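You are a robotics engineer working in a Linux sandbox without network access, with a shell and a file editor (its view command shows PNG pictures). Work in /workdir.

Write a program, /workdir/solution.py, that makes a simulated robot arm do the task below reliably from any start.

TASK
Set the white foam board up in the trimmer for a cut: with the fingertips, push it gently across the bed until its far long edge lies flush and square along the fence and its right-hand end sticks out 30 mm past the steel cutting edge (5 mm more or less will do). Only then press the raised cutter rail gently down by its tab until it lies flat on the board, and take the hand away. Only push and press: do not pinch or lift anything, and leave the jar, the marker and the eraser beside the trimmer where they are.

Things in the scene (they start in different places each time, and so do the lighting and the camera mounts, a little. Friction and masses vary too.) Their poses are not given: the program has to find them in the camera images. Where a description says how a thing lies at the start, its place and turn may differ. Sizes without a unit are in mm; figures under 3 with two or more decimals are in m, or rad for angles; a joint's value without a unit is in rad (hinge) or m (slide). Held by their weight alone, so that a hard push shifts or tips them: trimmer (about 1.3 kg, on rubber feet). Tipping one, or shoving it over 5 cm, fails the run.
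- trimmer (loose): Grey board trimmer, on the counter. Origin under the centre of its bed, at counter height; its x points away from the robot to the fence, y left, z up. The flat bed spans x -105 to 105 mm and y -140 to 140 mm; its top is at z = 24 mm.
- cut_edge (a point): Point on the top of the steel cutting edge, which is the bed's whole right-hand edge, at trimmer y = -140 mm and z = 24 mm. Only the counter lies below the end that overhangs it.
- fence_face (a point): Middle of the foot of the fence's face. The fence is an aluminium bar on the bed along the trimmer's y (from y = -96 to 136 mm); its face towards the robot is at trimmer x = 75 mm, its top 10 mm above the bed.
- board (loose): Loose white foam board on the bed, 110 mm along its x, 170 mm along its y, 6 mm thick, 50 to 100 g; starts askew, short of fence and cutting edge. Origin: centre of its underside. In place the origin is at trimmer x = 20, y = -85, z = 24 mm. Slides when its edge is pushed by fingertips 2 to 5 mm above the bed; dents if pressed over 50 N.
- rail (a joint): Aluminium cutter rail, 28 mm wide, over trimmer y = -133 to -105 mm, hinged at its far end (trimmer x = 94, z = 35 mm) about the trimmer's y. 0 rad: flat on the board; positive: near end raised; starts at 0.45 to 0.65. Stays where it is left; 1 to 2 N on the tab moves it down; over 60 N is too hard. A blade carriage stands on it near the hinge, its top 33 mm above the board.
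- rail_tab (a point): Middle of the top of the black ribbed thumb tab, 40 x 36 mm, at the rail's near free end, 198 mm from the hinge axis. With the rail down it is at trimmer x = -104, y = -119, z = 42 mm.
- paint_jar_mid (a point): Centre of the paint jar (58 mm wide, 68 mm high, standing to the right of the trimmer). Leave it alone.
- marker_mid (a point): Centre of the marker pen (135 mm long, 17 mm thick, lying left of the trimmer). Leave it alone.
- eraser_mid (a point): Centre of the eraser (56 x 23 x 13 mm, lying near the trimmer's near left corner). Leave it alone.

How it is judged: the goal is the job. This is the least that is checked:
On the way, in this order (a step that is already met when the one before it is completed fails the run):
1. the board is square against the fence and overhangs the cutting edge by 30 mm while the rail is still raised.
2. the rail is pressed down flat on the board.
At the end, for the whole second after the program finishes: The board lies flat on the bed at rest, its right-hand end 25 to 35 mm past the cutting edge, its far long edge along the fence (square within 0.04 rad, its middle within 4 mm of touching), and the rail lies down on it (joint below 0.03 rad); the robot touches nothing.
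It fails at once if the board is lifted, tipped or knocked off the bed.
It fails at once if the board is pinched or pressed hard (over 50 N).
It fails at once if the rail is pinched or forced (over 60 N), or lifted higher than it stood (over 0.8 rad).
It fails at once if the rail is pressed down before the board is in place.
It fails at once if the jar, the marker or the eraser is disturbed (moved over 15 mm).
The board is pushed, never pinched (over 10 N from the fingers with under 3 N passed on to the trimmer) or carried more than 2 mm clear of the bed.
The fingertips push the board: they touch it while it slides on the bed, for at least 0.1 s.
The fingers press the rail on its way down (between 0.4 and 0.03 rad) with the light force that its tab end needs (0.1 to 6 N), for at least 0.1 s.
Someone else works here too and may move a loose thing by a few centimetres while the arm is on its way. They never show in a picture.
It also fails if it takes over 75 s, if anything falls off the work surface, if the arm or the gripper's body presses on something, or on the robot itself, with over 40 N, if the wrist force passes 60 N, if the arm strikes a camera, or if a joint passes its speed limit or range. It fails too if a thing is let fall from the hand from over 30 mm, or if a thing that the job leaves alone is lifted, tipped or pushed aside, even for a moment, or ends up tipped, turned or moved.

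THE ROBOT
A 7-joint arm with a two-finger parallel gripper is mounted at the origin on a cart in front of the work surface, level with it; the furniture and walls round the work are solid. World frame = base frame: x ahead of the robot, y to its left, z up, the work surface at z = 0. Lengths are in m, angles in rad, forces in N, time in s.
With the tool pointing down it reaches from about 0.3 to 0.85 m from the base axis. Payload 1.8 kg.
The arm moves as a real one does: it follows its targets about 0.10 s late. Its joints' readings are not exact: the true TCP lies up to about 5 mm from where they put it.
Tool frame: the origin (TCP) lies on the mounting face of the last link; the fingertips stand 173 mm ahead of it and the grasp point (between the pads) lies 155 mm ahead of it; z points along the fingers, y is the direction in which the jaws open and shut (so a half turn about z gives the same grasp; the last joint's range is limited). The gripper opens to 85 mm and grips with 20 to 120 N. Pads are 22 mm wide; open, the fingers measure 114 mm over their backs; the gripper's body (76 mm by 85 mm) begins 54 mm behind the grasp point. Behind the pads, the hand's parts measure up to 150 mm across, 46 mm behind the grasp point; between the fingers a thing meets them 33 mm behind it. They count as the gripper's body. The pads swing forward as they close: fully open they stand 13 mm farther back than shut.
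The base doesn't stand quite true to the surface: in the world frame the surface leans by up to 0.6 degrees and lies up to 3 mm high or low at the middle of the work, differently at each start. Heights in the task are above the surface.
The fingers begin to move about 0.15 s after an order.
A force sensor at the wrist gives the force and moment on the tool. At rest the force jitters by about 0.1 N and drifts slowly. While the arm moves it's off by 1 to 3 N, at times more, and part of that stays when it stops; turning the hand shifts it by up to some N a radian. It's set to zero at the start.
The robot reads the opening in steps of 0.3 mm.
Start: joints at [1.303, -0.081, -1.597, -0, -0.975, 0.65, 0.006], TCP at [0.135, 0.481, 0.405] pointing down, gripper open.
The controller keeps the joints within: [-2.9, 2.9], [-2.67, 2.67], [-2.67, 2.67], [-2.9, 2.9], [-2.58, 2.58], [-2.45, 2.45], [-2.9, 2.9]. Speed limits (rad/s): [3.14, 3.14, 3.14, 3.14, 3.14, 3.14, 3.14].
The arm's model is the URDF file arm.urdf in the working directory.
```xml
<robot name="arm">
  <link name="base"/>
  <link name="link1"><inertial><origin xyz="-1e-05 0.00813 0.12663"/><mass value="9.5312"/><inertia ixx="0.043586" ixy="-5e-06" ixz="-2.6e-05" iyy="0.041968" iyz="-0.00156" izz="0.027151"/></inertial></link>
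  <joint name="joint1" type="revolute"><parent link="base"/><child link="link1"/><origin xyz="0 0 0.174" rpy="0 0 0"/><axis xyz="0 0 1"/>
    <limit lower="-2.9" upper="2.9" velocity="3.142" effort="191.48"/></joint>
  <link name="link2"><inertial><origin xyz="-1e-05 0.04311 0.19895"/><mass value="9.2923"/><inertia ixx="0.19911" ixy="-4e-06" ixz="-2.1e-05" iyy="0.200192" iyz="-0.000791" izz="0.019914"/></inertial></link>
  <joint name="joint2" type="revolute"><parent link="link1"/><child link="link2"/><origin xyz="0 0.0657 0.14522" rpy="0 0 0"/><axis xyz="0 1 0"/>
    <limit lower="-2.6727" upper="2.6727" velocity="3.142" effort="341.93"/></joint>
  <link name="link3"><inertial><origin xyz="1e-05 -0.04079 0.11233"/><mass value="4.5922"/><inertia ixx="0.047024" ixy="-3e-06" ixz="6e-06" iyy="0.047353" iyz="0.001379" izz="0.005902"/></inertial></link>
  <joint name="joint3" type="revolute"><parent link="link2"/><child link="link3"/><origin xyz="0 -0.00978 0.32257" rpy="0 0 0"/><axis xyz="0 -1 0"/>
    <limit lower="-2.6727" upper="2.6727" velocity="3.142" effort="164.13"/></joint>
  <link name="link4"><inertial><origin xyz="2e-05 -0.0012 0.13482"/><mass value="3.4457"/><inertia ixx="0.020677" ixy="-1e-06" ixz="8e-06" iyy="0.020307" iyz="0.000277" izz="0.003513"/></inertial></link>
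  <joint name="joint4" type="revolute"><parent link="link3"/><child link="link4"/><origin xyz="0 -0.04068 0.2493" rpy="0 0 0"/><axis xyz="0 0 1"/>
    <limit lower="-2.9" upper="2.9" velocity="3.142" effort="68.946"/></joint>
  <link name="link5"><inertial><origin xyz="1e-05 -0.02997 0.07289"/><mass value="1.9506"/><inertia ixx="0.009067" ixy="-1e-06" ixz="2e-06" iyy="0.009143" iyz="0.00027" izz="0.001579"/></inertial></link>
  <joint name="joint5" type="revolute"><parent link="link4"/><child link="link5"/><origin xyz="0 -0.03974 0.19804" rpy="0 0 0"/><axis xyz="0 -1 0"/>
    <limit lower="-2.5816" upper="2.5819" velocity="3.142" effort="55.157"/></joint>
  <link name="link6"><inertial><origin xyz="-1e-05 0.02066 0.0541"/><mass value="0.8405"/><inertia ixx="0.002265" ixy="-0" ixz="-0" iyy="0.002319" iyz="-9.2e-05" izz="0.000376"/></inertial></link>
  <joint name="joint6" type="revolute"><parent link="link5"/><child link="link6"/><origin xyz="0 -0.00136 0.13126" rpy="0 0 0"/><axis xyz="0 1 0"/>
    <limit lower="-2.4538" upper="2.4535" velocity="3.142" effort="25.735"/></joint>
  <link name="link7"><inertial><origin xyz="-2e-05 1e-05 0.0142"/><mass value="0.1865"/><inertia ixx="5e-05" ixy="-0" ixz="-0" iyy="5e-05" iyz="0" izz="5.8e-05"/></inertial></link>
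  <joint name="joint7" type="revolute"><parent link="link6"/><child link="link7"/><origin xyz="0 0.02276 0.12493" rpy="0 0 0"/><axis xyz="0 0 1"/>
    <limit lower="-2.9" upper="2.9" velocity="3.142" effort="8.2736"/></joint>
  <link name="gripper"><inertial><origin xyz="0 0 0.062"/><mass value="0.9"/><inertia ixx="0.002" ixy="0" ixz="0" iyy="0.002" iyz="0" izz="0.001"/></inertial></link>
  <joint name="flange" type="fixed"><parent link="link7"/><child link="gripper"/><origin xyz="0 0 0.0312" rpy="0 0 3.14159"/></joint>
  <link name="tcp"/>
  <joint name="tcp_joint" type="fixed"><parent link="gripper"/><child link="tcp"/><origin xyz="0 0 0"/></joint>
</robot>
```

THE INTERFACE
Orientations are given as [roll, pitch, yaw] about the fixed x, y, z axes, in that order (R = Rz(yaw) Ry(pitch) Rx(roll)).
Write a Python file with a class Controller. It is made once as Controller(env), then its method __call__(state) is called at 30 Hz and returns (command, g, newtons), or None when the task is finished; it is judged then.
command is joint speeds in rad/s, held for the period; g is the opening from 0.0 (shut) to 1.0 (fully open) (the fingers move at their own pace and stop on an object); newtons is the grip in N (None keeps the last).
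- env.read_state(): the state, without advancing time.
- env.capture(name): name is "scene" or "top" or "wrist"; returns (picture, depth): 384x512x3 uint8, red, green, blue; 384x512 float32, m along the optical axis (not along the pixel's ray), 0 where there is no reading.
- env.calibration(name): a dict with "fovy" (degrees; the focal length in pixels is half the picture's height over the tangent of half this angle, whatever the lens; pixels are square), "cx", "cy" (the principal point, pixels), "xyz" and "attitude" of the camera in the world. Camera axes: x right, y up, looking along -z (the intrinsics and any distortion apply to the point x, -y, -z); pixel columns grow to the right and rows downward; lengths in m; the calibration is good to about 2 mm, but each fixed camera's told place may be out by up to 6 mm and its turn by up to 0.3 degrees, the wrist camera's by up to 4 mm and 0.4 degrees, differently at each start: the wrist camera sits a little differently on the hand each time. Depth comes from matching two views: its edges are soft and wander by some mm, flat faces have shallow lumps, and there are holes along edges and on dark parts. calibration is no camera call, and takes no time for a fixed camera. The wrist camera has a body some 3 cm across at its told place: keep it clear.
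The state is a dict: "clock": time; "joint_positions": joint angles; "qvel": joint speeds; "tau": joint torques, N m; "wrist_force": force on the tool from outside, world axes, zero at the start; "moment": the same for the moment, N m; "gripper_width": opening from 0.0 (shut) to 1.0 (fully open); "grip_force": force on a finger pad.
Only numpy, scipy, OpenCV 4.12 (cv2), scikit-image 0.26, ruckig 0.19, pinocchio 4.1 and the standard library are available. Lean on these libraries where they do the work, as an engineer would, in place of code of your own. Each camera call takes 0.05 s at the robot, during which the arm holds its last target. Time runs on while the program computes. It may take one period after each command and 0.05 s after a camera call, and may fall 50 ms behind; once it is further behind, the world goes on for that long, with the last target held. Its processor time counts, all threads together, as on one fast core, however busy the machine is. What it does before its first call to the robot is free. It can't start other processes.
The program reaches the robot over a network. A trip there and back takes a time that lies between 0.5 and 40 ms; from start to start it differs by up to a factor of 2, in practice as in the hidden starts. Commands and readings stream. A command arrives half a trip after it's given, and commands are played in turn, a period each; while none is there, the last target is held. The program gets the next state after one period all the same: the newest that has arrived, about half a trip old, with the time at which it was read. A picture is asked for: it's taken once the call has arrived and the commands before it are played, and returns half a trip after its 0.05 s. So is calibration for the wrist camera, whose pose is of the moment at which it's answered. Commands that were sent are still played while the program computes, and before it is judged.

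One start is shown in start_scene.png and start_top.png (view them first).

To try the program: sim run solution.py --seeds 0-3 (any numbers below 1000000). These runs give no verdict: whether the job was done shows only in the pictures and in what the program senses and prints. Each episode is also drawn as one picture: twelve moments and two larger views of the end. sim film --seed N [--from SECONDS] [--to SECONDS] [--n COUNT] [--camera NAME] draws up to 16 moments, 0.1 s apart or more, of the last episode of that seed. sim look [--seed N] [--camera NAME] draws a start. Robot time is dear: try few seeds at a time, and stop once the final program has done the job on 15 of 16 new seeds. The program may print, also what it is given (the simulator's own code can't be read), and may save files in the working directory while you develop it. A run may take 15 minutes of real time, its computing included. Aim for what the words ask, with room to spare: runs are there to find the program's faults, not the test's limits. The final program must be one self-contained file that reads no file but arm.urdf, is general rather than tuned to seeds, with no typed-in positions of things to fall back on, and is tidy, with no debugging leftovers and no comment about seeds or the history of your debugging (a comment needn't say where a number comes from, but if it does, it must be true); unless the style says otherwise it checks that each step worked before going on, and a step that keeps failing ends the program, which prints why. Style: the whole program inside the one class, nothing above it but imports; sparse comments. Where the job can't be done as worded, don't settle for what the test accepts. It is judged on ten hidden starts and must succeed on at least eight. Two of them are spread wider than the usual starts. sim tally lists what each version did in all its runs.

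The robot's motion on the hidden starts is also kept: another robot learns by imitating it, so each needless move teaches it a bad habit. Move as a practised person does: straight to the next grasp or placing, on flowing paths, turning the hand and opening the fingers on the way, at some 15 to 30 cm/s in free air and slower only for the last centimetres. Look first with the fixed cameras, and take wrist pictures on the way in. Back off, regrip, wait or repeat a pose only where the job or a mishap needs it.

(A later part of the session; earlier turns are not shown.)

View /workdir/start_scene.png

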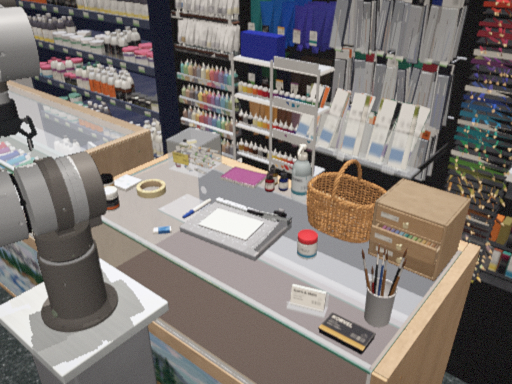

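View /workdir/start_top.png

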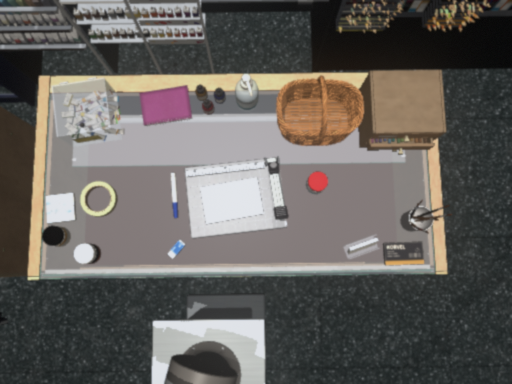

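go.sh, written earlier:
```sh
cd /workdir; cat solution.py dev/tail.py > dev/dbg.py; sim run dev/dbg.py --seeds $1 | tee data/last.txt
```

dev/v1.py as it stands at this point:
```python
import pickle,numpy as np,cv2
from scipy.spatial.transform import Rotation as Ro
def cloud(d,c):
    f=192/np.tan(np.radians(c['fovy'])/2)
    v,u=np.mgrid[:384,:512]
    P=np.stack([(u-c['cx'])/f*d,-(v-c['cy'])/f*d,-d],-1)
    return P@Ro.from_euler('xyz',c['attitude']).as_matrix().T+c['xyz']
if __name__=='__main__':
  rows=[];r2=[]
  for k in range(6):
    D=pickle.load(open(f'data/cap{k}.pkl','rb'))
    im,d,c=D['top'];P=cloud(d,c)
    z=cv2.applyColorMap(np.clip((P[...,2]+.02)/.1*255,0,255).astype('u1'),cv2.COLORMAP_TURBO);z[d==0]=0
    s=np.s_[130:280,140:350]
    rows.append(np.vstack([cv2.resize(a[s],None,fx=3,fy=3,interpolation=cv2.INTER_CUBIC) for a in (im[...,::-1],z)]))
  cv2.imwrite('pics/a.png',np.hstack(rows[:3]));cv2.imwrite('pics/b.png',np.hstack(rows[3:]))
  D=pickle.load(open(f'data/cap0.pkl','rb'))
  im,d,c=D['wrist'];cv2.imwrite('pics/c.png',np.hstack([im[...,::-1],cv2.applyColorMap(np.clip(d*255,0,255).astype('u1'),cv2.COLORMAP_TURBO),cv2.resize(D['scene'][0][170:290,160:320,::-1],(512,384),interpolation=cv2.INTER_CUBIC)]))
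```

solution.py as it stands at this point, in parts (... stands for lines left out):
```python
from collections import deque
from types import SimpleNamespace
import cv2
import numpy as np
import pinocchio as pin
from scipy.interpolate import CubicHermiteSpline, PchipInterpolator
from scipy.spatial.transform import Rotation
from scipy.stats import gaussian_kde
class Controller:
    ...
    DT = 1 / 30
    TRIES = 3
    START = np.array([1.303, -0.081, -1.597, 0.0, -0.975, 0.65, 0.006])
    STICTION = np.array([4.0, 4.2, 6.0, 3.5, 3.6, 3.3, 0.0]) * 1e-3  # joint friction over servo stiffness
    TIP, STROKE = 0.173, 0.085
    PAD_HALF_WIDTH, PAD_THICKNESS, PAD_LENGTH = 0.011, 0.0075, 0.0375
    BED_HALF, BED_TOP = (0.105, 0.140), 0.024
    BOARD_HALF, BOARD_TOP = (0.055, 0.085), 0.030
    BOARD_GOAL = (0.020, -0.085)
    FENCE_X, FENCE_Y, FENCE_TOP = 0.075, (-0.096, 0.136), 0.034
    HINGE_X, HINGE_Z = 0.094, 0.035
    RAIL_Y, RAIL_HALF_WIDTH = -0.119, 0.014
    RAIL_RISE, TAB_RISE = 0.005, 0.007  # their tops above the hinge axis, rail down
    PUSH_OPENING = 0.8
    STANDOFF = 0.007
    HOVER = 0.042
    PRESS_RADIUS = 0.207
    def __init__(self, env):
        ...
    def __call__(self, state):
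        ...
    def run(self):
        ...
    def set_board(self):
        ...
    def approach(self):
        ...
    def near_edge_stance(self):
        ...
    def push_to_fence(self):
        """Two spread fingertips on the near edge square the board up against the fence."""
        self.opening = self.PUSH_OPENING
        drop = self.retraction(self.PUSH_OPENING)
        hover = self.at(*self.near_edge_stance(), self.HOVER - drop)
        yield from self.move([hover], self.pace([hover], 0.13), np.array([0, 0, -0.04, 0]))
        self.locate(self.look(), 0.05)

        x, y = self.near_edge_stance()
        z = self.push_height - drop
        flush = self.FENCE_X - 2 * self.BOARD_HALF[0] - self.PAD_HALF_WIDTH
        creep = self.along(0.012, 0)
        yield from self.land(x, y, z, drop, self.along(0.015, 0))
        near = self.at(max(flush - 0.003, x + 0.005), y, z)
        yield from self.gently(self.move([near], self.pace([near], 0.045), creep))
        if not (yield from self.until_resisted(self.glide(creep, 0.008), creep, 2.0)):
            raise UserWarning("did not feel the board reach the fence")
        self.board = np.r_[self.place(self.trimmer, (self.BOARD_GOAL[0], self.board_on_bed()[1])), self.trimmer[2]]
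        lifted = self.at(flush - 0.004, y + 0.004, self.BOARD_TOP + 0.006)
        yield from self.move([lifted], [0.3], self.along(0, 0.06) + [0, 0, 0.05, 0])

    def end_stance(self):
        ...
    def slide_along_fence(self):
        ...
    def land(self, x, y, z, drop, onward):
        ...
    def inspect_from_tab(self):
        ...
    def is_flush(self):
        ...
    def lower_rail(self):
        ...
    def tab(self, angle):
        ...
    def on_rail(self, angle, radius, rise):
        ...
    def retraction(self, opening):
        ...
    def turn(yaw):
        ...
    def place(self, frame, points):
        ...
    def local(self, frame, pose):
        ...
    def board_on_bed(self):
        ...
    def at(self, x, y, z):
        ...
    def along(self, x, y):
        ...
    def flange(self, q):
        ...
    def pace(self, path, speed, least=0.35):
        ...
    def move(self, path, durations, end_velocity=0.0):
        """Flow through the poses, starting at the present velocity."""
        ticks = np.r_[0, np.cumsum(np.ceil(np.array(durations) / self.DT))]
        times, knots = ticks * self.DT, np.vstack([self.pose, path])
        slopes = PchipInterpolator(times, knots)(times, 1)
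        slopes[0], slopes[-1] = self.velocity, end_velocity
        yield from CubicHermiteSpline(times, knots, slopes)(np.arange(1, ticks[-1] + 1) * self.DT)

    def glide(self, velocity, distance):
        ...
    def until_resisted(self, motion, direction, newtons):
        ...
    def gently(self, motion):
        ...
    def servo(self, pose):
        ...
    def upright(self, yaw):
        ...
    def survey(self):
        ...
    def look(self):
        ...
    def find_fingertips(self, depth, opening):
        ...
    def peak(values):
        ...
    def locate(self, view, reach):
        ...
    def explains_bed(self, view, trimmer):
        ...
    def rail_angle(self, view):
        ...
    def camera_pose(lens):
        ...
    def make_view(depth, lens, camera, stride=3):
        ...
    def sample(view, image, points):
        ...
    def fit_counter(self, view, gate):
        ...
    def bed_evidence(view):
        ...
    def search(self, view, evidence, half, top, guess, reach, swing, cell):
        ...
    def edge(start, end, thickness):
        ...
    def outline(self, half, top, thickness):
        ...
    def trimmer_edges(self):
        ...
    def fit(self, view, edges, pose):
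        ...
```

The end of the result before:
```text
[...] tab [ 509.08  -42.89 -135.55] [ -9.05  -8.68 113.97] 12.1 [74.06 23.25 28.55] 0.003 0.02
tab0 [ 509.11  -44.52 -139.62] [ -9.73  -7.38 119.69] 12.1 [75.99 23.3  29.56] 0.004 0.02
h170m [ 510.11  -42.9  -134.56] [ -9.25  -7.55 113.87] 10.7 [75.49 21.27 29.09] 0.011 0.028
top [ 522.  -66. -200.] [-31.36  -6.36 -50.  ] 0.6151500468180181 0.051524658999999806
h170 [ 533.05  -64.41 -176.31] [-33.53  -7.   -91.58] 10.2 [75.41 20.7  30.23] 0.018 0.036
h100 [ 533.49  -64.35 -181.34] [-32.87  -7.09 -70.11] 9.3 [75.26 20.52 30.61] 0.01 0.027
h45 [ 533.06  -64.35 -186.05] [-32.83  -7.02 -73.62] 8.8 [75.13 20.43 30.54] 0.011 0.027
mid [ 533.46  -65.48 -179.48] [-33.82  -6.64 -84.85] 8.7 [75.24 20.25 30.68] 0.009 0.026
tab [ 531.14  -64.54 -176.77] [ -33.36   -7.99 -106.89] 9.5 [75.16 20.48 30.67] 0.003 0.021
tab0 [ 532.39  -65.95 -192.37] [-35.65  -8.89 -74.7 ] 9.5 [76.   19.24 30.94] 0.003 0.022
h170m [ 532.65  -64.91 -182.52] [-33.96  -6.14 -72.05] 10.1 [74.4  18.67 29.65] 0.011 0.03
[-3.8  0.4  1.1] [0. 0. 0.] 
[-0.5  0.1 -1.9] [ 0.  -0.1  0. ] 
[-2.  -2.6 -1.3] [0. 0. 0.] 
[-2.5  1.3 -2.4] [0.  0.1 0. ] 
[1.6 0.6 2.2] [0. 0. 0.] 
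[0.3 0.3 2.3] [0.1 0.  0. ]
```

```bash
cd /workdir; bash dev/go.sh 10; python dev/show.py $(grep -o 'data/run.*pkl' data/last.txt|tail -1)
```

View /workdir/pics/a.png

View /workdir/pics/b.png

```text
seed 10: ran (14.6 s)
  peaks (forces smoothed over 0.04 s; joint_speed as a share of its limit): {'wrist_N': 9.18, 'joint_speed': 0.27}
  printed:
    0.00 top T [ 510.  -48. -150.] B [-11.9  -1.8 150. ] rail 0.526 zero 0.0 hand [-452.4  463.1 1447. ]
       fingers [-3.1 -2.8  1.3]
    2.68 wrist T [ 510.1  -43.8 -132.5] B [ -9.7  -7.8 103.5] rail 0.526 zero 11.0 hand [-102.4   35.4  -12.5] [57.5 46.7] [29.7 34.1]
       fingers [ 0.1  0.1 -0.3]
    3.65 wrist T [ 511.4  -44.4 -135.4] B [-10.5  -8.1 113.6] rail 0.526 zero 10.8 hand [-89.8  -6.5   1.2] [40.6 14.9] [33.8 24.4]
    6.65 wrist T [ 509.4  -44.9 -135.9] B [ 21.1 -13.5   5.7] rail 0.526 zero 10.3 hand [ 6.6 87.7  1.8] [57.7 22.4] [19.4 14. ]
    10.38 wrist T [ 509.3  -44.7 -137.9] B [ 19.4 -84.9   4. ] rail 0.526 zero 11.2 hand [ -70.8 -115.1    0.9] [33.4 40.3] [22.4 39.5]
    13.16 wrist T [ 509.3  -44.7 -137.9] B [ 19.4 -84.9   4. ] rail -0.0 zero 11.5 hand [-100.9 -119.3   -0. ]
    data/run_832510.pkl
seed 10 drawn, picture: /workdir/pics/film_11_10.png
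1 run
```

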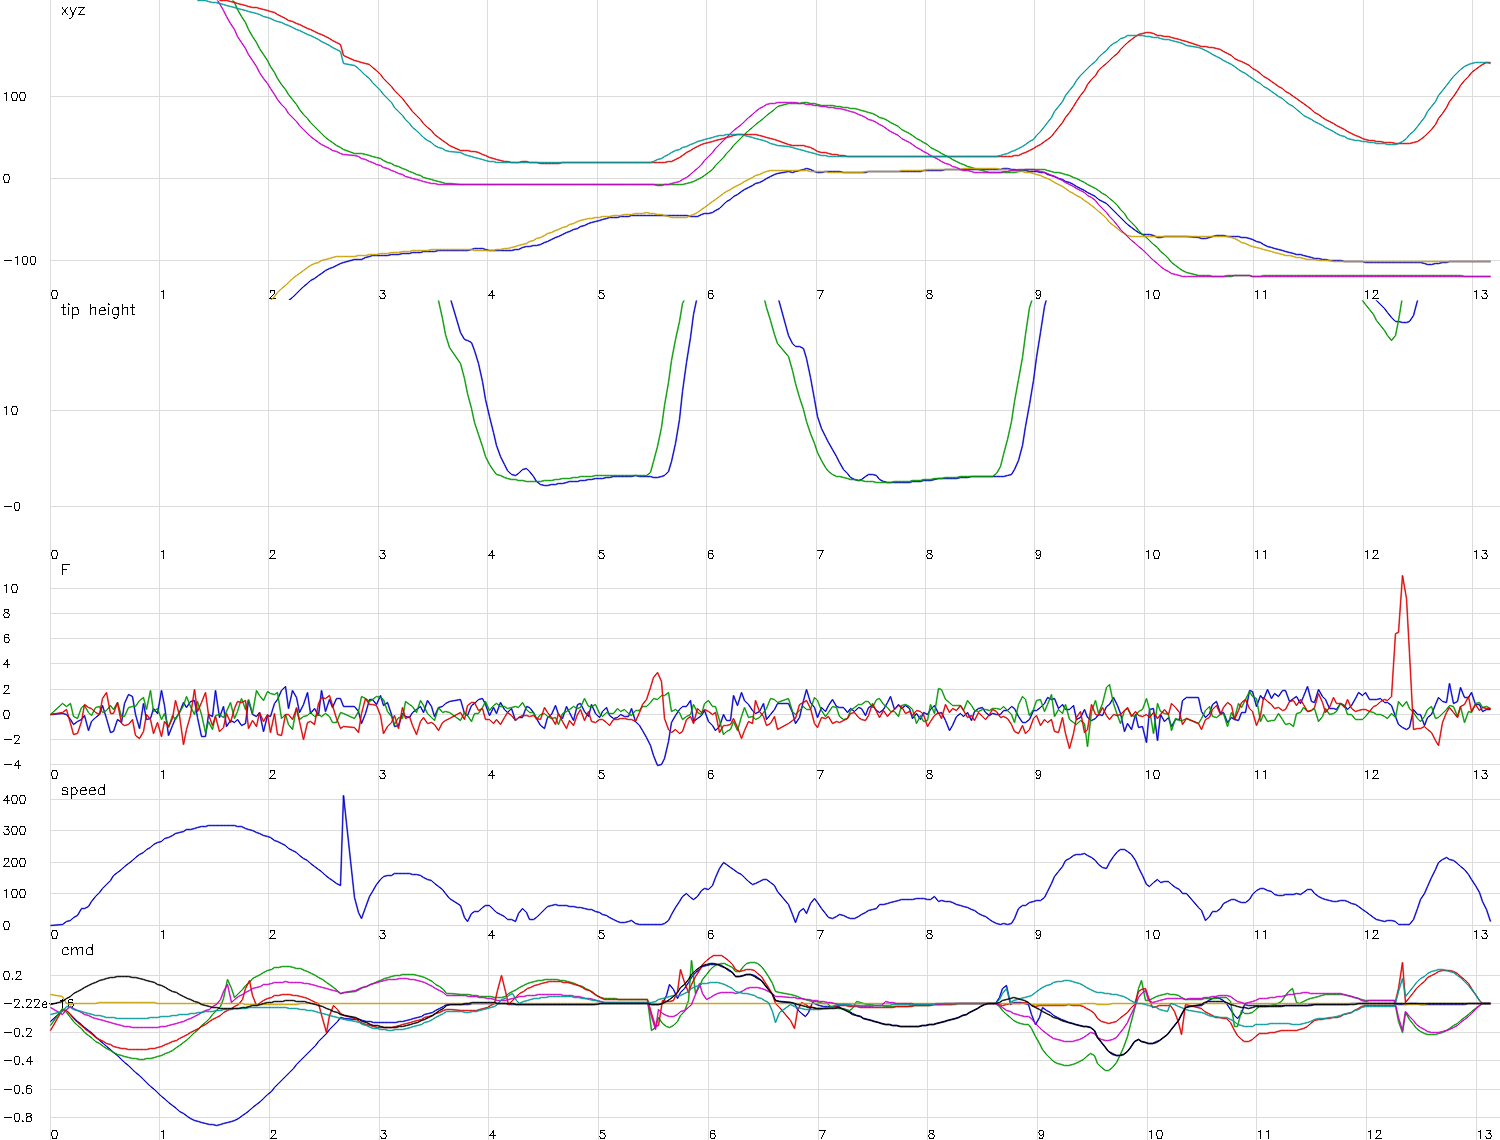

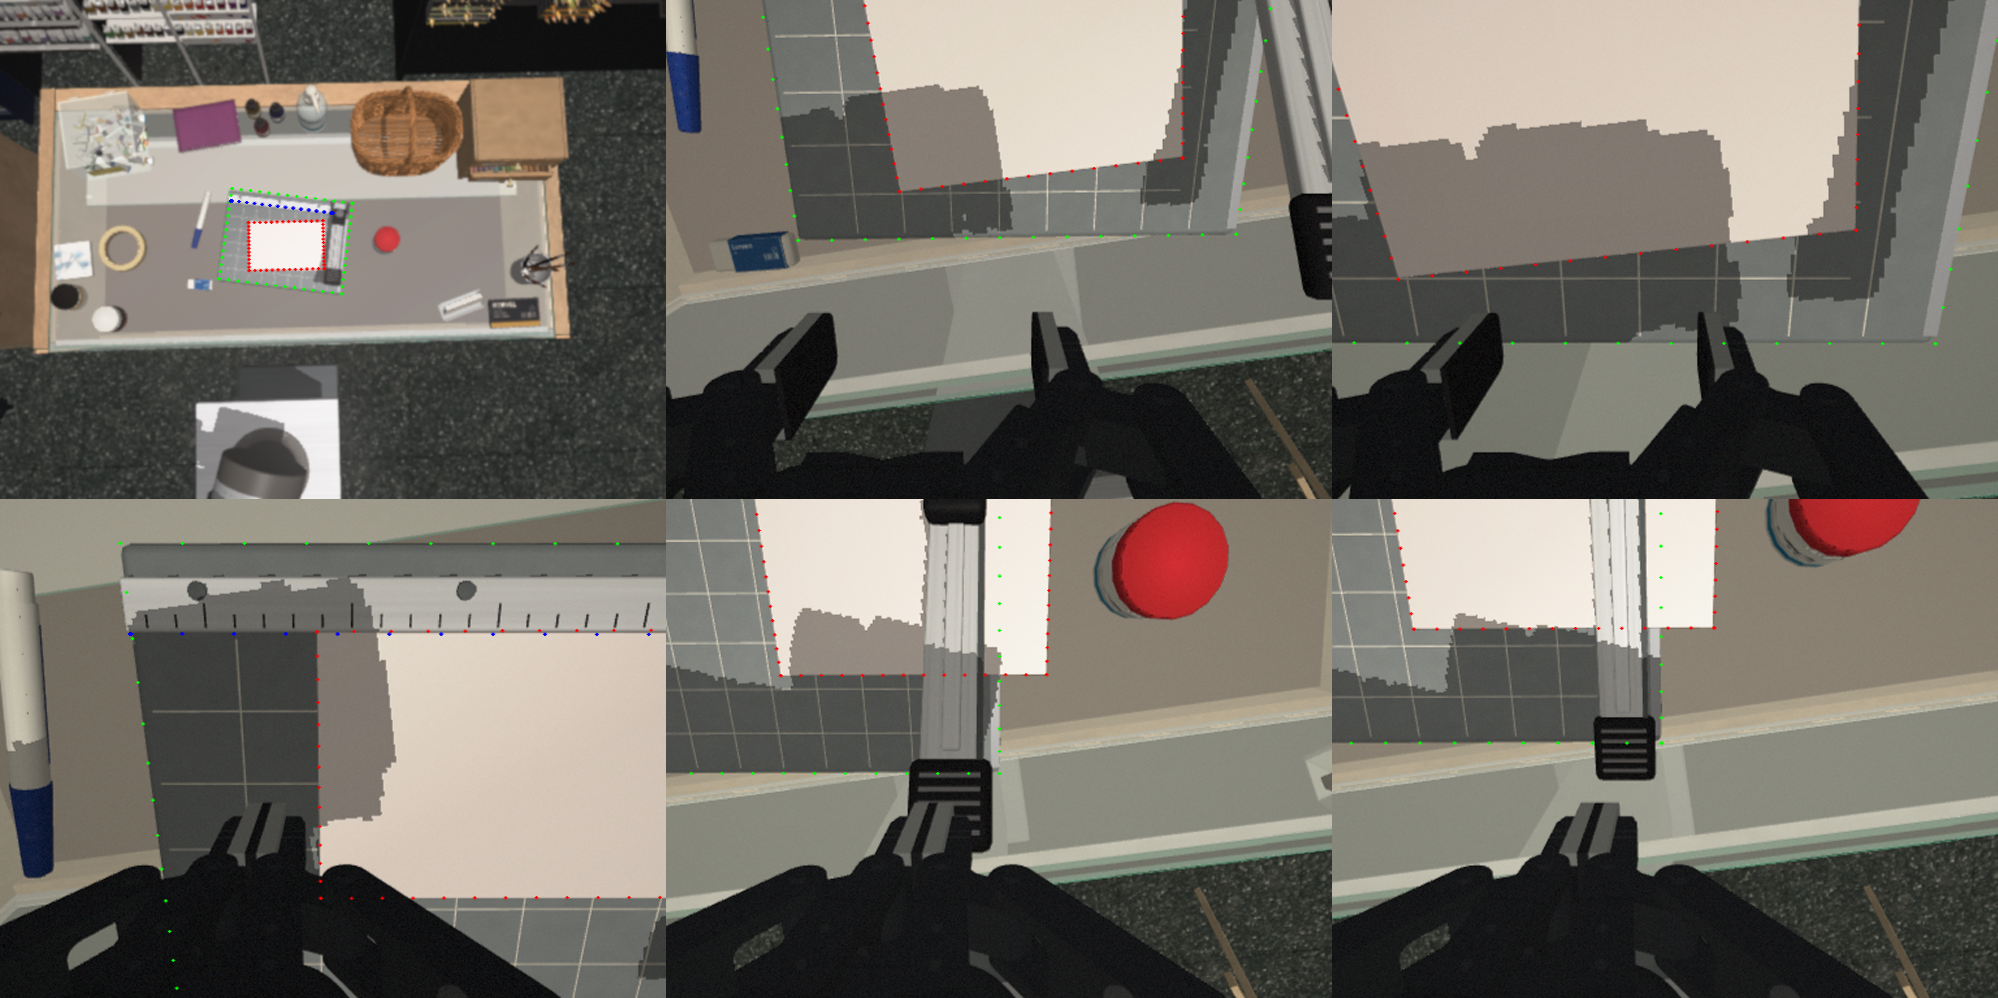

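```bash
cd /workdir; python - <<'E'
s=open('solution.py').read()
s=s.replace("""        lifted = self.at(flush - 0.004, y + 0.004, self.BOARD_TOP + 0.006)
        yield from self.move([lifted], [0.3], self.along(0, 0.06) + [0, 0, 0.05, 0])
""","""        # Rising while still leaning on the edge would lift it.
        away = [self.at(flush - 0.002, y, z + 0.001), self.at(flush - 0.005, y + 0.005, self.BOARD_TOP + 0.006)]
        yield from self.move(away, [0.16, 0.26], self.along(0, 0.07) + [0, 0, 0.06, 0])
""")
s=s.replace("""(np.arange(1, ticks[-1] + 1) * self.DT)
""","""(np.arange(1, ticks[-1] + 1) * self.DT)
        self.velocity = slopes[-1]
""")
open('solution.py','w').write(s)
E
cat > dev/chk.py <<'E'
import pickle,numpy as np,cv2,re,sys
txt=open(sys.argv[1] if len(sys.argv)>1 else 'data/last.txt').read();tiles=[]
for seed,fn in zip(re.findall(r'seed (\d+): ',txt),re.findall(r'data/run\S+pkl',txt)):
    D=pickle.load(open(fn,'rb'));q=D['pics'][-1];T=q['T'];im=q['im'].astype('f4')
    def S(x,y,z,q=q,im=im):
        T=q['T'];c,s=np.cos(T[2]),np.sin(T[2]);W=np.stack([T[0]+c*x-s*y,T[1]+s*x+c*y,z+0*x],-1);u=(W-q['eye'])@q['proj'].T
        return cv2.remap(im,(u[...,:2]/u[...,2:]).astype('f4'),None,cv2.INTER_LINEAR)
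    o=np.arange(-.005,.005,.0001)
    def E(ax,at,lo,hi,z,o=o):
        a,b=np.meshgrid(at+o,np.linspace(lo,hi,30));p=S(*((b,a) if ax else (a,b)),z).mean(0)
        g=np.linalg.norm(p[8:]-p[:-8],axis=1);i=g.argmax();w=np.clip(g-.7*g[i],0,None)*(abs(np.arange(len(g))-i)<10);return (at+(o[4:-4]*w).sum()/w.sum())*1000
    right=E(1,-.17,-.03,0,.03);cut=E(1,-.14,-.095,-.045,.024,np.arange(-.003,.0025,.0001));left=E(1,0,-.03,0,.03)
    n1=E(0,-.035,-.03,-.005,.03);n2=E(0,-.035,-.165,-.145,.03);b1=E(0,-.105,-.03,-.005,.024);b2=E(0,-.105,-.095,-.07,.024)
    L=D['L'];t=np.array([l['t'] for l in L]);h=np.array([l['m'][2]-l['zero']+l['drop']-.024 for l in L])*1000;hp=np.array([l['pose'][2]-l['zero']+l['drop']-.024 for l in L])*1000
    k=(abs(hp-3.2)<.3)&(np.roll(abs(hp-3.2),5)<.3);F=np.array([l['st']['wrist_force'] for l in L])
    print(f"{seed:>5} overhang {cut-right:.1f} (cut {cut:.1f} len {left-right:.1f}) gap {70-(n1-b1):.1f} yaw {(n2-n1)/137.5-(b2-b1)/65*0:.3f} rail {q['rail']:.3f} tip {h[k].min():.1f}..{h[k].max():.1f} Fx {F[:,0].min():.1f} Fz {F[:,2].max():.1f} t {t[-1]:.1f} pics {len(D['pics'])}")
    a=D['pics'][0];x,y=np.meshgrid(np.arange(.13,-.15,-.0012),np.arange(.26,-.32,-.0012),indexing='ij')
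    tile=np.hstack([S(x,y,.02,a,i)[...,::-1] for i in(a['im'],)]+[cv2.resize(q['im'][:290,:,::-1],(412,x.shape[0]))]);cv2.putText(tile,seed,(5,20),0,.7,(0,0,255),2);tiles.append(tile)
if len(tiles)%2: tiles.append(tiles[0]*0)
cv2.imwrite('pics/c.png',np.vstack([np.hstack(tiles[i:i+2]) for i in range(0,len(tiles),2)]))
E
bash dev/go.sh 20-25 | grep -v -e drawn -e fingers; python dev/chk.py
```

View /workdir/pics/c.png

```text
seed 20: ran (15.15 s, 0.05 s of it while the program computed)
  peaks (forces smoothed over 0.04 s; joint_speed as a share of its limit): {'wrist_N': 10.14, 'joint_speed': 0.28}
  printed:
    0.00 top T [480. -18.   0.] B [-12.  -8. 150.] rail 0.608 zero 0.0 hand [-344.5  495.6 1297. ]
    2.60 wrist T [483.2  -7.3  13.3] B [-11.7 -10.5 157.8] rail 0.608 zero -1.3 hand [-106.2   22.9   -8.3] [53.9  0. ] [56.7 42.6] [29.8 34.6]
    3.63 wrist T [485.2  -7.   14.8] B [-12.1 -10.9 159.9] rail 0.608 zero -1.0 hand [-95.  -10.1  -2.3] [40.4 13.3] [34.6 20.6]
    6.80 wrist T [483.4  -7.4  12.4] B [ 20.9 -18.8  11.2] rail 0.608 zero -0.3 hand [ 6.5 85.1  3.3] [58.1 23. ] [17.7 14. ]
    10.67 wrist T [483.1  -8.9  14.5] B [ 19.4 -85.3   9.4] rail 0.608 zero -1.8 hand [ -61.1 -113.9   -2.9] [39.7 34.2] [20.4 41.4]
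    13.71 wrist T [483.1  -8.9  14.5] B [ 19.4 -85.3   9.4] rail 0.0 zero -1.4 hand [-100.8 -119.2    0.5]
    data/run_722480.pkl
seed 21: ran (16.02 s)
  peaks (forces smoothed over 0.04 s; joint_speed as a share of its limit): {'wrist_N': 12.72, 'joint_speed': 0.26}
  printed:
    0.00 top T [ 534.  -84. -150.] B [  -9.3   35.  -150. ] rail 0.604 zero 0.0 hand [-480.8  492.8 1447.1]
    2.76 wrist T [ 530.1  -85.4 -160.7] B [  -7.2   31.9 -120.5] rail 0.604 zero 3.0 hand [-98.9  77.3  17.6] [57.8 34.8] [32.4 33.5]
    3.81 wrist T [ 531.   -85.5 -160.7] B [  -7.9   31.9 -125.3] rail 0.604 zero 2.8 hand [-87.4  33.1  -0.1] [39.8  0. ] [34.9 18.2]
    6.89 wrist T [ 529.2  -85.7 -156.7] B [20.4 38.8  1.6] rail 0.604 zero 2.6 hand [  6.1 125.9  -2.6] [21.  16.1] [17.5 13. ]
    11.50 wrist T [ 530.3  -85.6 -152.6] B [ 17.8 -84.5 -11. ] rail 0.604 zero 3.6 hand [ -63.5 -113.7   -5. ] [35.8 27.1] [20.9 41.5]
    14.55 wrist T [ 530.3  -85.6 -152.6] B [ 17.8 -84.5 -11. ] rail -0.001 zero 4.0 hand [-100.8 -119.6   -0.5]
    data/run_929534.pkl
seed 22: ran (15.52 s)
  peaks (forces smoothed over 0.04 s; joint_speed as a share of its limit): {'wrist_N': 9.44, 'joint_speed': 0.27}
  printed:
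    0.00 top T [540. -36.   0.] B [ -0. -44. 100.] rail 0.49 zero 0.0 hand [-407.3  511.3 1297.1]
    2.79 wrist T [548.  -31.2  69.6] B [-10.7  32.9 105.7] rail 0.49 zero 0.8 hand [-97.9  31.4 -64.4] [56.5 32.5] [31.4 35.3]
    3.80 wrist T [549.2 -31.2  68.3] B [-11.2  32.9 110.5] rail 0.49 zero 0.5 hand [-90.6  32.1  -1.7] [45.1  0. ] [35.5 23. ]
    6.94 wrist T [547.4 -30.2  66.9] B [20.8 26.2  2.3] rail 0.49 zero 0.2 hand [  6.  126.6   2.6] [37.4 16.4] [18.8 13.9]
    11.32 wrist T [547.5 -30.4  75.4] B [ 17.9 -84.3  -3.2] rail 0.49 zero 1.2 hand [ -76.2 -113.5   -9.4] [38.  0.] [24.2 35.9]
    14.06 wrist T [547.5 -30.4  75.4] B [ 17.9 -84.3  -3.2] rail -0.001 zero 1.4 hand [-100.8 -119.4   -0.2]
    data/run_731540.pkl
seed 23: ran (15.32 s)
  peaks (forces smoothed over 0.04 s; joint_speed as a share of its limit): {'wrist_N': 10.92, 'joint_speed': 0.28}
  printed:
    0.00 top T [ 492.  -96. -150.] B [  -8.1   27.1 -100. ] rail 0.509 zero 0.0 hand [-439.   510.6 1447.1]
    2.71 wrist T [ 490.8  -92.1 -154.7] B [ -7.5  26.3 -87.5] rail 0.509 zero 8.1 hand [-95.8  61.7  10.1] [57.  40.6] [31.1 33.8]
    3.68 wrist T [ 492.1  -92.3 -151.5] B [ -7.9  26.9 -87.6] rail 0.509 zero 8.1 hand [-86.6  27.3  -3.4] [41.3  0. ] [35.9 17.3]
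    6.68 wrist T [ 489.5  -90.6 -155.5] B [21.4 31.1  1.6] rail 0.509 zero 7.9 hand [  7.  121.4   4.9] [36.1 16.6] [16.8 12.8]
    11.12 wrist T [ 491.   -90.8 -146.5] B [ 17.6 -85.1  -7.2] rail 0.509 zero 8.9 hand [ -75.4 -114.4   -9.9] [33.9  0. ] [21.  35.3]
    13.88 wrist T [ 491.   -90.8 -146.5] B [ 17.6 -85.1  -7.2] rail -0.002 zero 8.8 hand [-100.9 -119.3   -0.3]
    data/run_631492.pkl
seed 24: ran (15.91 s)
  peaks (forces smoothed over 0.04 s; joint_speed as a share of its limit): {'wrist_N': 4.86, 'joint_speed': 0.32}
  printed:
    0.00 top T [ 504. -150.    0.] B [-12. -48. 200.] rail 0.609 zero 0.0 hand [-369.8  627.9 1297. ]
    3.16 wrist T [ 512.8 -149.4    9.7] B [-25.1  21.7  25.4] rail 0.609 zero 9.2 hand [-120.2   30.2   -4.4] [55.4 36.6] [30.3 33.3]
    4.11 wrist T [ 514.3 -149.4    9.7] B [-25.8  21.7  32. ] rail 0.609 zero 8.6 hand [-102.4   21.5   -0.2] [49.1  0. ] [32.3 20.2]
    Mishap: could not see the trimmer
    7.53 wrist T [ 514.3 -149.4    9.7] B [20.  21.7  0. ] rail 0.609 zero 8.8 hand [  3.8 116.3   0.8] [ 6.3 16. ] [ 6.3 16. ]
    8.54 wrist T [ 512.6 -149.5    8.7] B [18.4 19.7  4.4] rail 0.609 zero 9.9 hand [-43.6  67.    0.3] [42.3 51.8] [30.8 36.4]
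    Mishap: could not see the trimmer
    9.62 wrist T [ 512.6 -149.5    8.7] B [18.4 19.7  4.4] rail 0.609 zero 8.4 hand [ -1.1 115.5   1.1] [ 5.7 18.2] [ 9.  18.1]
    10.64 wrist T [ 513.2 -149.7    7.6] B [18.2 19.7 -0.9] rail 0.609 zero 10.0 hand [-47.2  65.2   1.1] [44.8 52.6] [28.9 36.8]
    Mishap: could not see the trimmer
    11.72 wrist T [ 513.2 -149.7    7.6] B [18.2 19.7 -0.9] rail 0.609 zero 8.4 hand [ -1.4 115.2   1. ] [ 5.9 18.2] [ 5.9 18.2]
    12.74 wrist T [ 513.  -149.6   10.3] B [18.  19.6 -3.8] rail 0.609 zero 9.9 hand [-46.2  65.6  -2.4] [39.  51.2] [30.8 35.9]
    Mishap: could not see the trimmer
    Stopped: could not set the board in place
    13.82 wrist T [ 513.  -149.6   10.3] B [18.  19.6 -3.8] rail 0.609 zero 8.4 hand [ -1.4 115.5   0.6] [ 6.7 18.2] [ 6.7 18.2]
    data/run_268504.pkl
seed 25: ran (15.26 s)
  peaks (forces smoothed over 0.04 s; joint_speed as a share of its limit): {'wrist_N': 10.0, 'joint_speed': 0.31}
  printed:
    0.00 top T [ 504. -180.    0.] B [-12.  -4.  -0.] rail 0.426 zero 0.0 hand [-372.8  654.1 1297. ]
    3.27 wrist T [ 515.7 -176.4  -46.1] B [-18.7  -4.8  89.8] rail 0.426 zero 12.6 hand [-107.2   30.1   49.7] [59.3 38.3] [32.6 37.7]
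    4.22 wrist T [ 516.4 -175.1  -47.2] B [-19.1  -5.3  92. ] rail 0.426 zero 13.5 hand [-97.4  -5.    4.1] [41.  10.6] [35.2 19.8]
    7.46 wrist T [ 515.5 -174.5  -49.9] B [ 20.5 -10.6   7.3] rail 0.426 zero 13.6 hand [ 4.9 89.2  3.9] [53.2 22.9] [20.3 13. ]
    11.21 wrist T [ 514.8 -175.8  -47.1] B [ 18.7 -84.6   1.3] rail 0.426 zero 12.9 hand [ -80.9 -112.8   -3.6] [33.6  5.8] [22.6 33. ]
    13.79 wrist T [ 514.8 -175.8  -47.1] B [ 18.7 -84.6   1.3] rail -0.0 zero 13.4 hand [-100.9 -119.5    0.5]
    data/run_346504.pkl
6 run
   20 overhang 30.4 (cut -138.9 len 169.8) gap 0.6 yaw 0.004 rail 0.000 tip 2.9..4.5 Fx -2.4 Fz 12.1 t 13.7 pics 6
   21 overhang 29.2 (cut -139.5 len 169.5) gap 0.7 yaw -0.006 rail -0.001 tip 2.8..4.2 Fx -3.8 Fz 13.7 t 14.6 pics 6
   22 overhang 29.0 (cut -139.7 len 169.4) gap 0.6 yaw -0.006 rail -0.001 tip 2.7..4.2 Fx -3.7 Fz 10.6 t 14.1 pics 6
   23 overhang 28.3 (cut -140.9 len 168.9) gap 1.2 yaw -0.006 rail -0.002 tip 2.8..4.1 Fx -4.8 Fz 12.1 t 13.9 pics 6
   24 overhang nan (cut nan len nan) gap -3.2 yaw nan rail 0.609 tip 2.9..4.1 Fx -4.1 Fz 3.4 t 14.5 pics 10
   25 overhang 29.8 (cut -139.5 len 170.4) gap 0.5 yaw 0.003 rail -0.000 tip 2.8..4.3 Fx -3.9 Fz 11.3 t 13.8 pics 6
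/workdir/dev/chk.py:11: RuntimeWarning: invalid value encountered in scalar divide
  g=np.linalg.norm(p[8:]-p[:-8],axis=1);i=g.argmax();w=np.clip(g-.7*g[i],0,None)*(abs(np.arange(len(g))-i)<10);return (at+(o[4:-4]*w).sum()/w.sum())*1000
```

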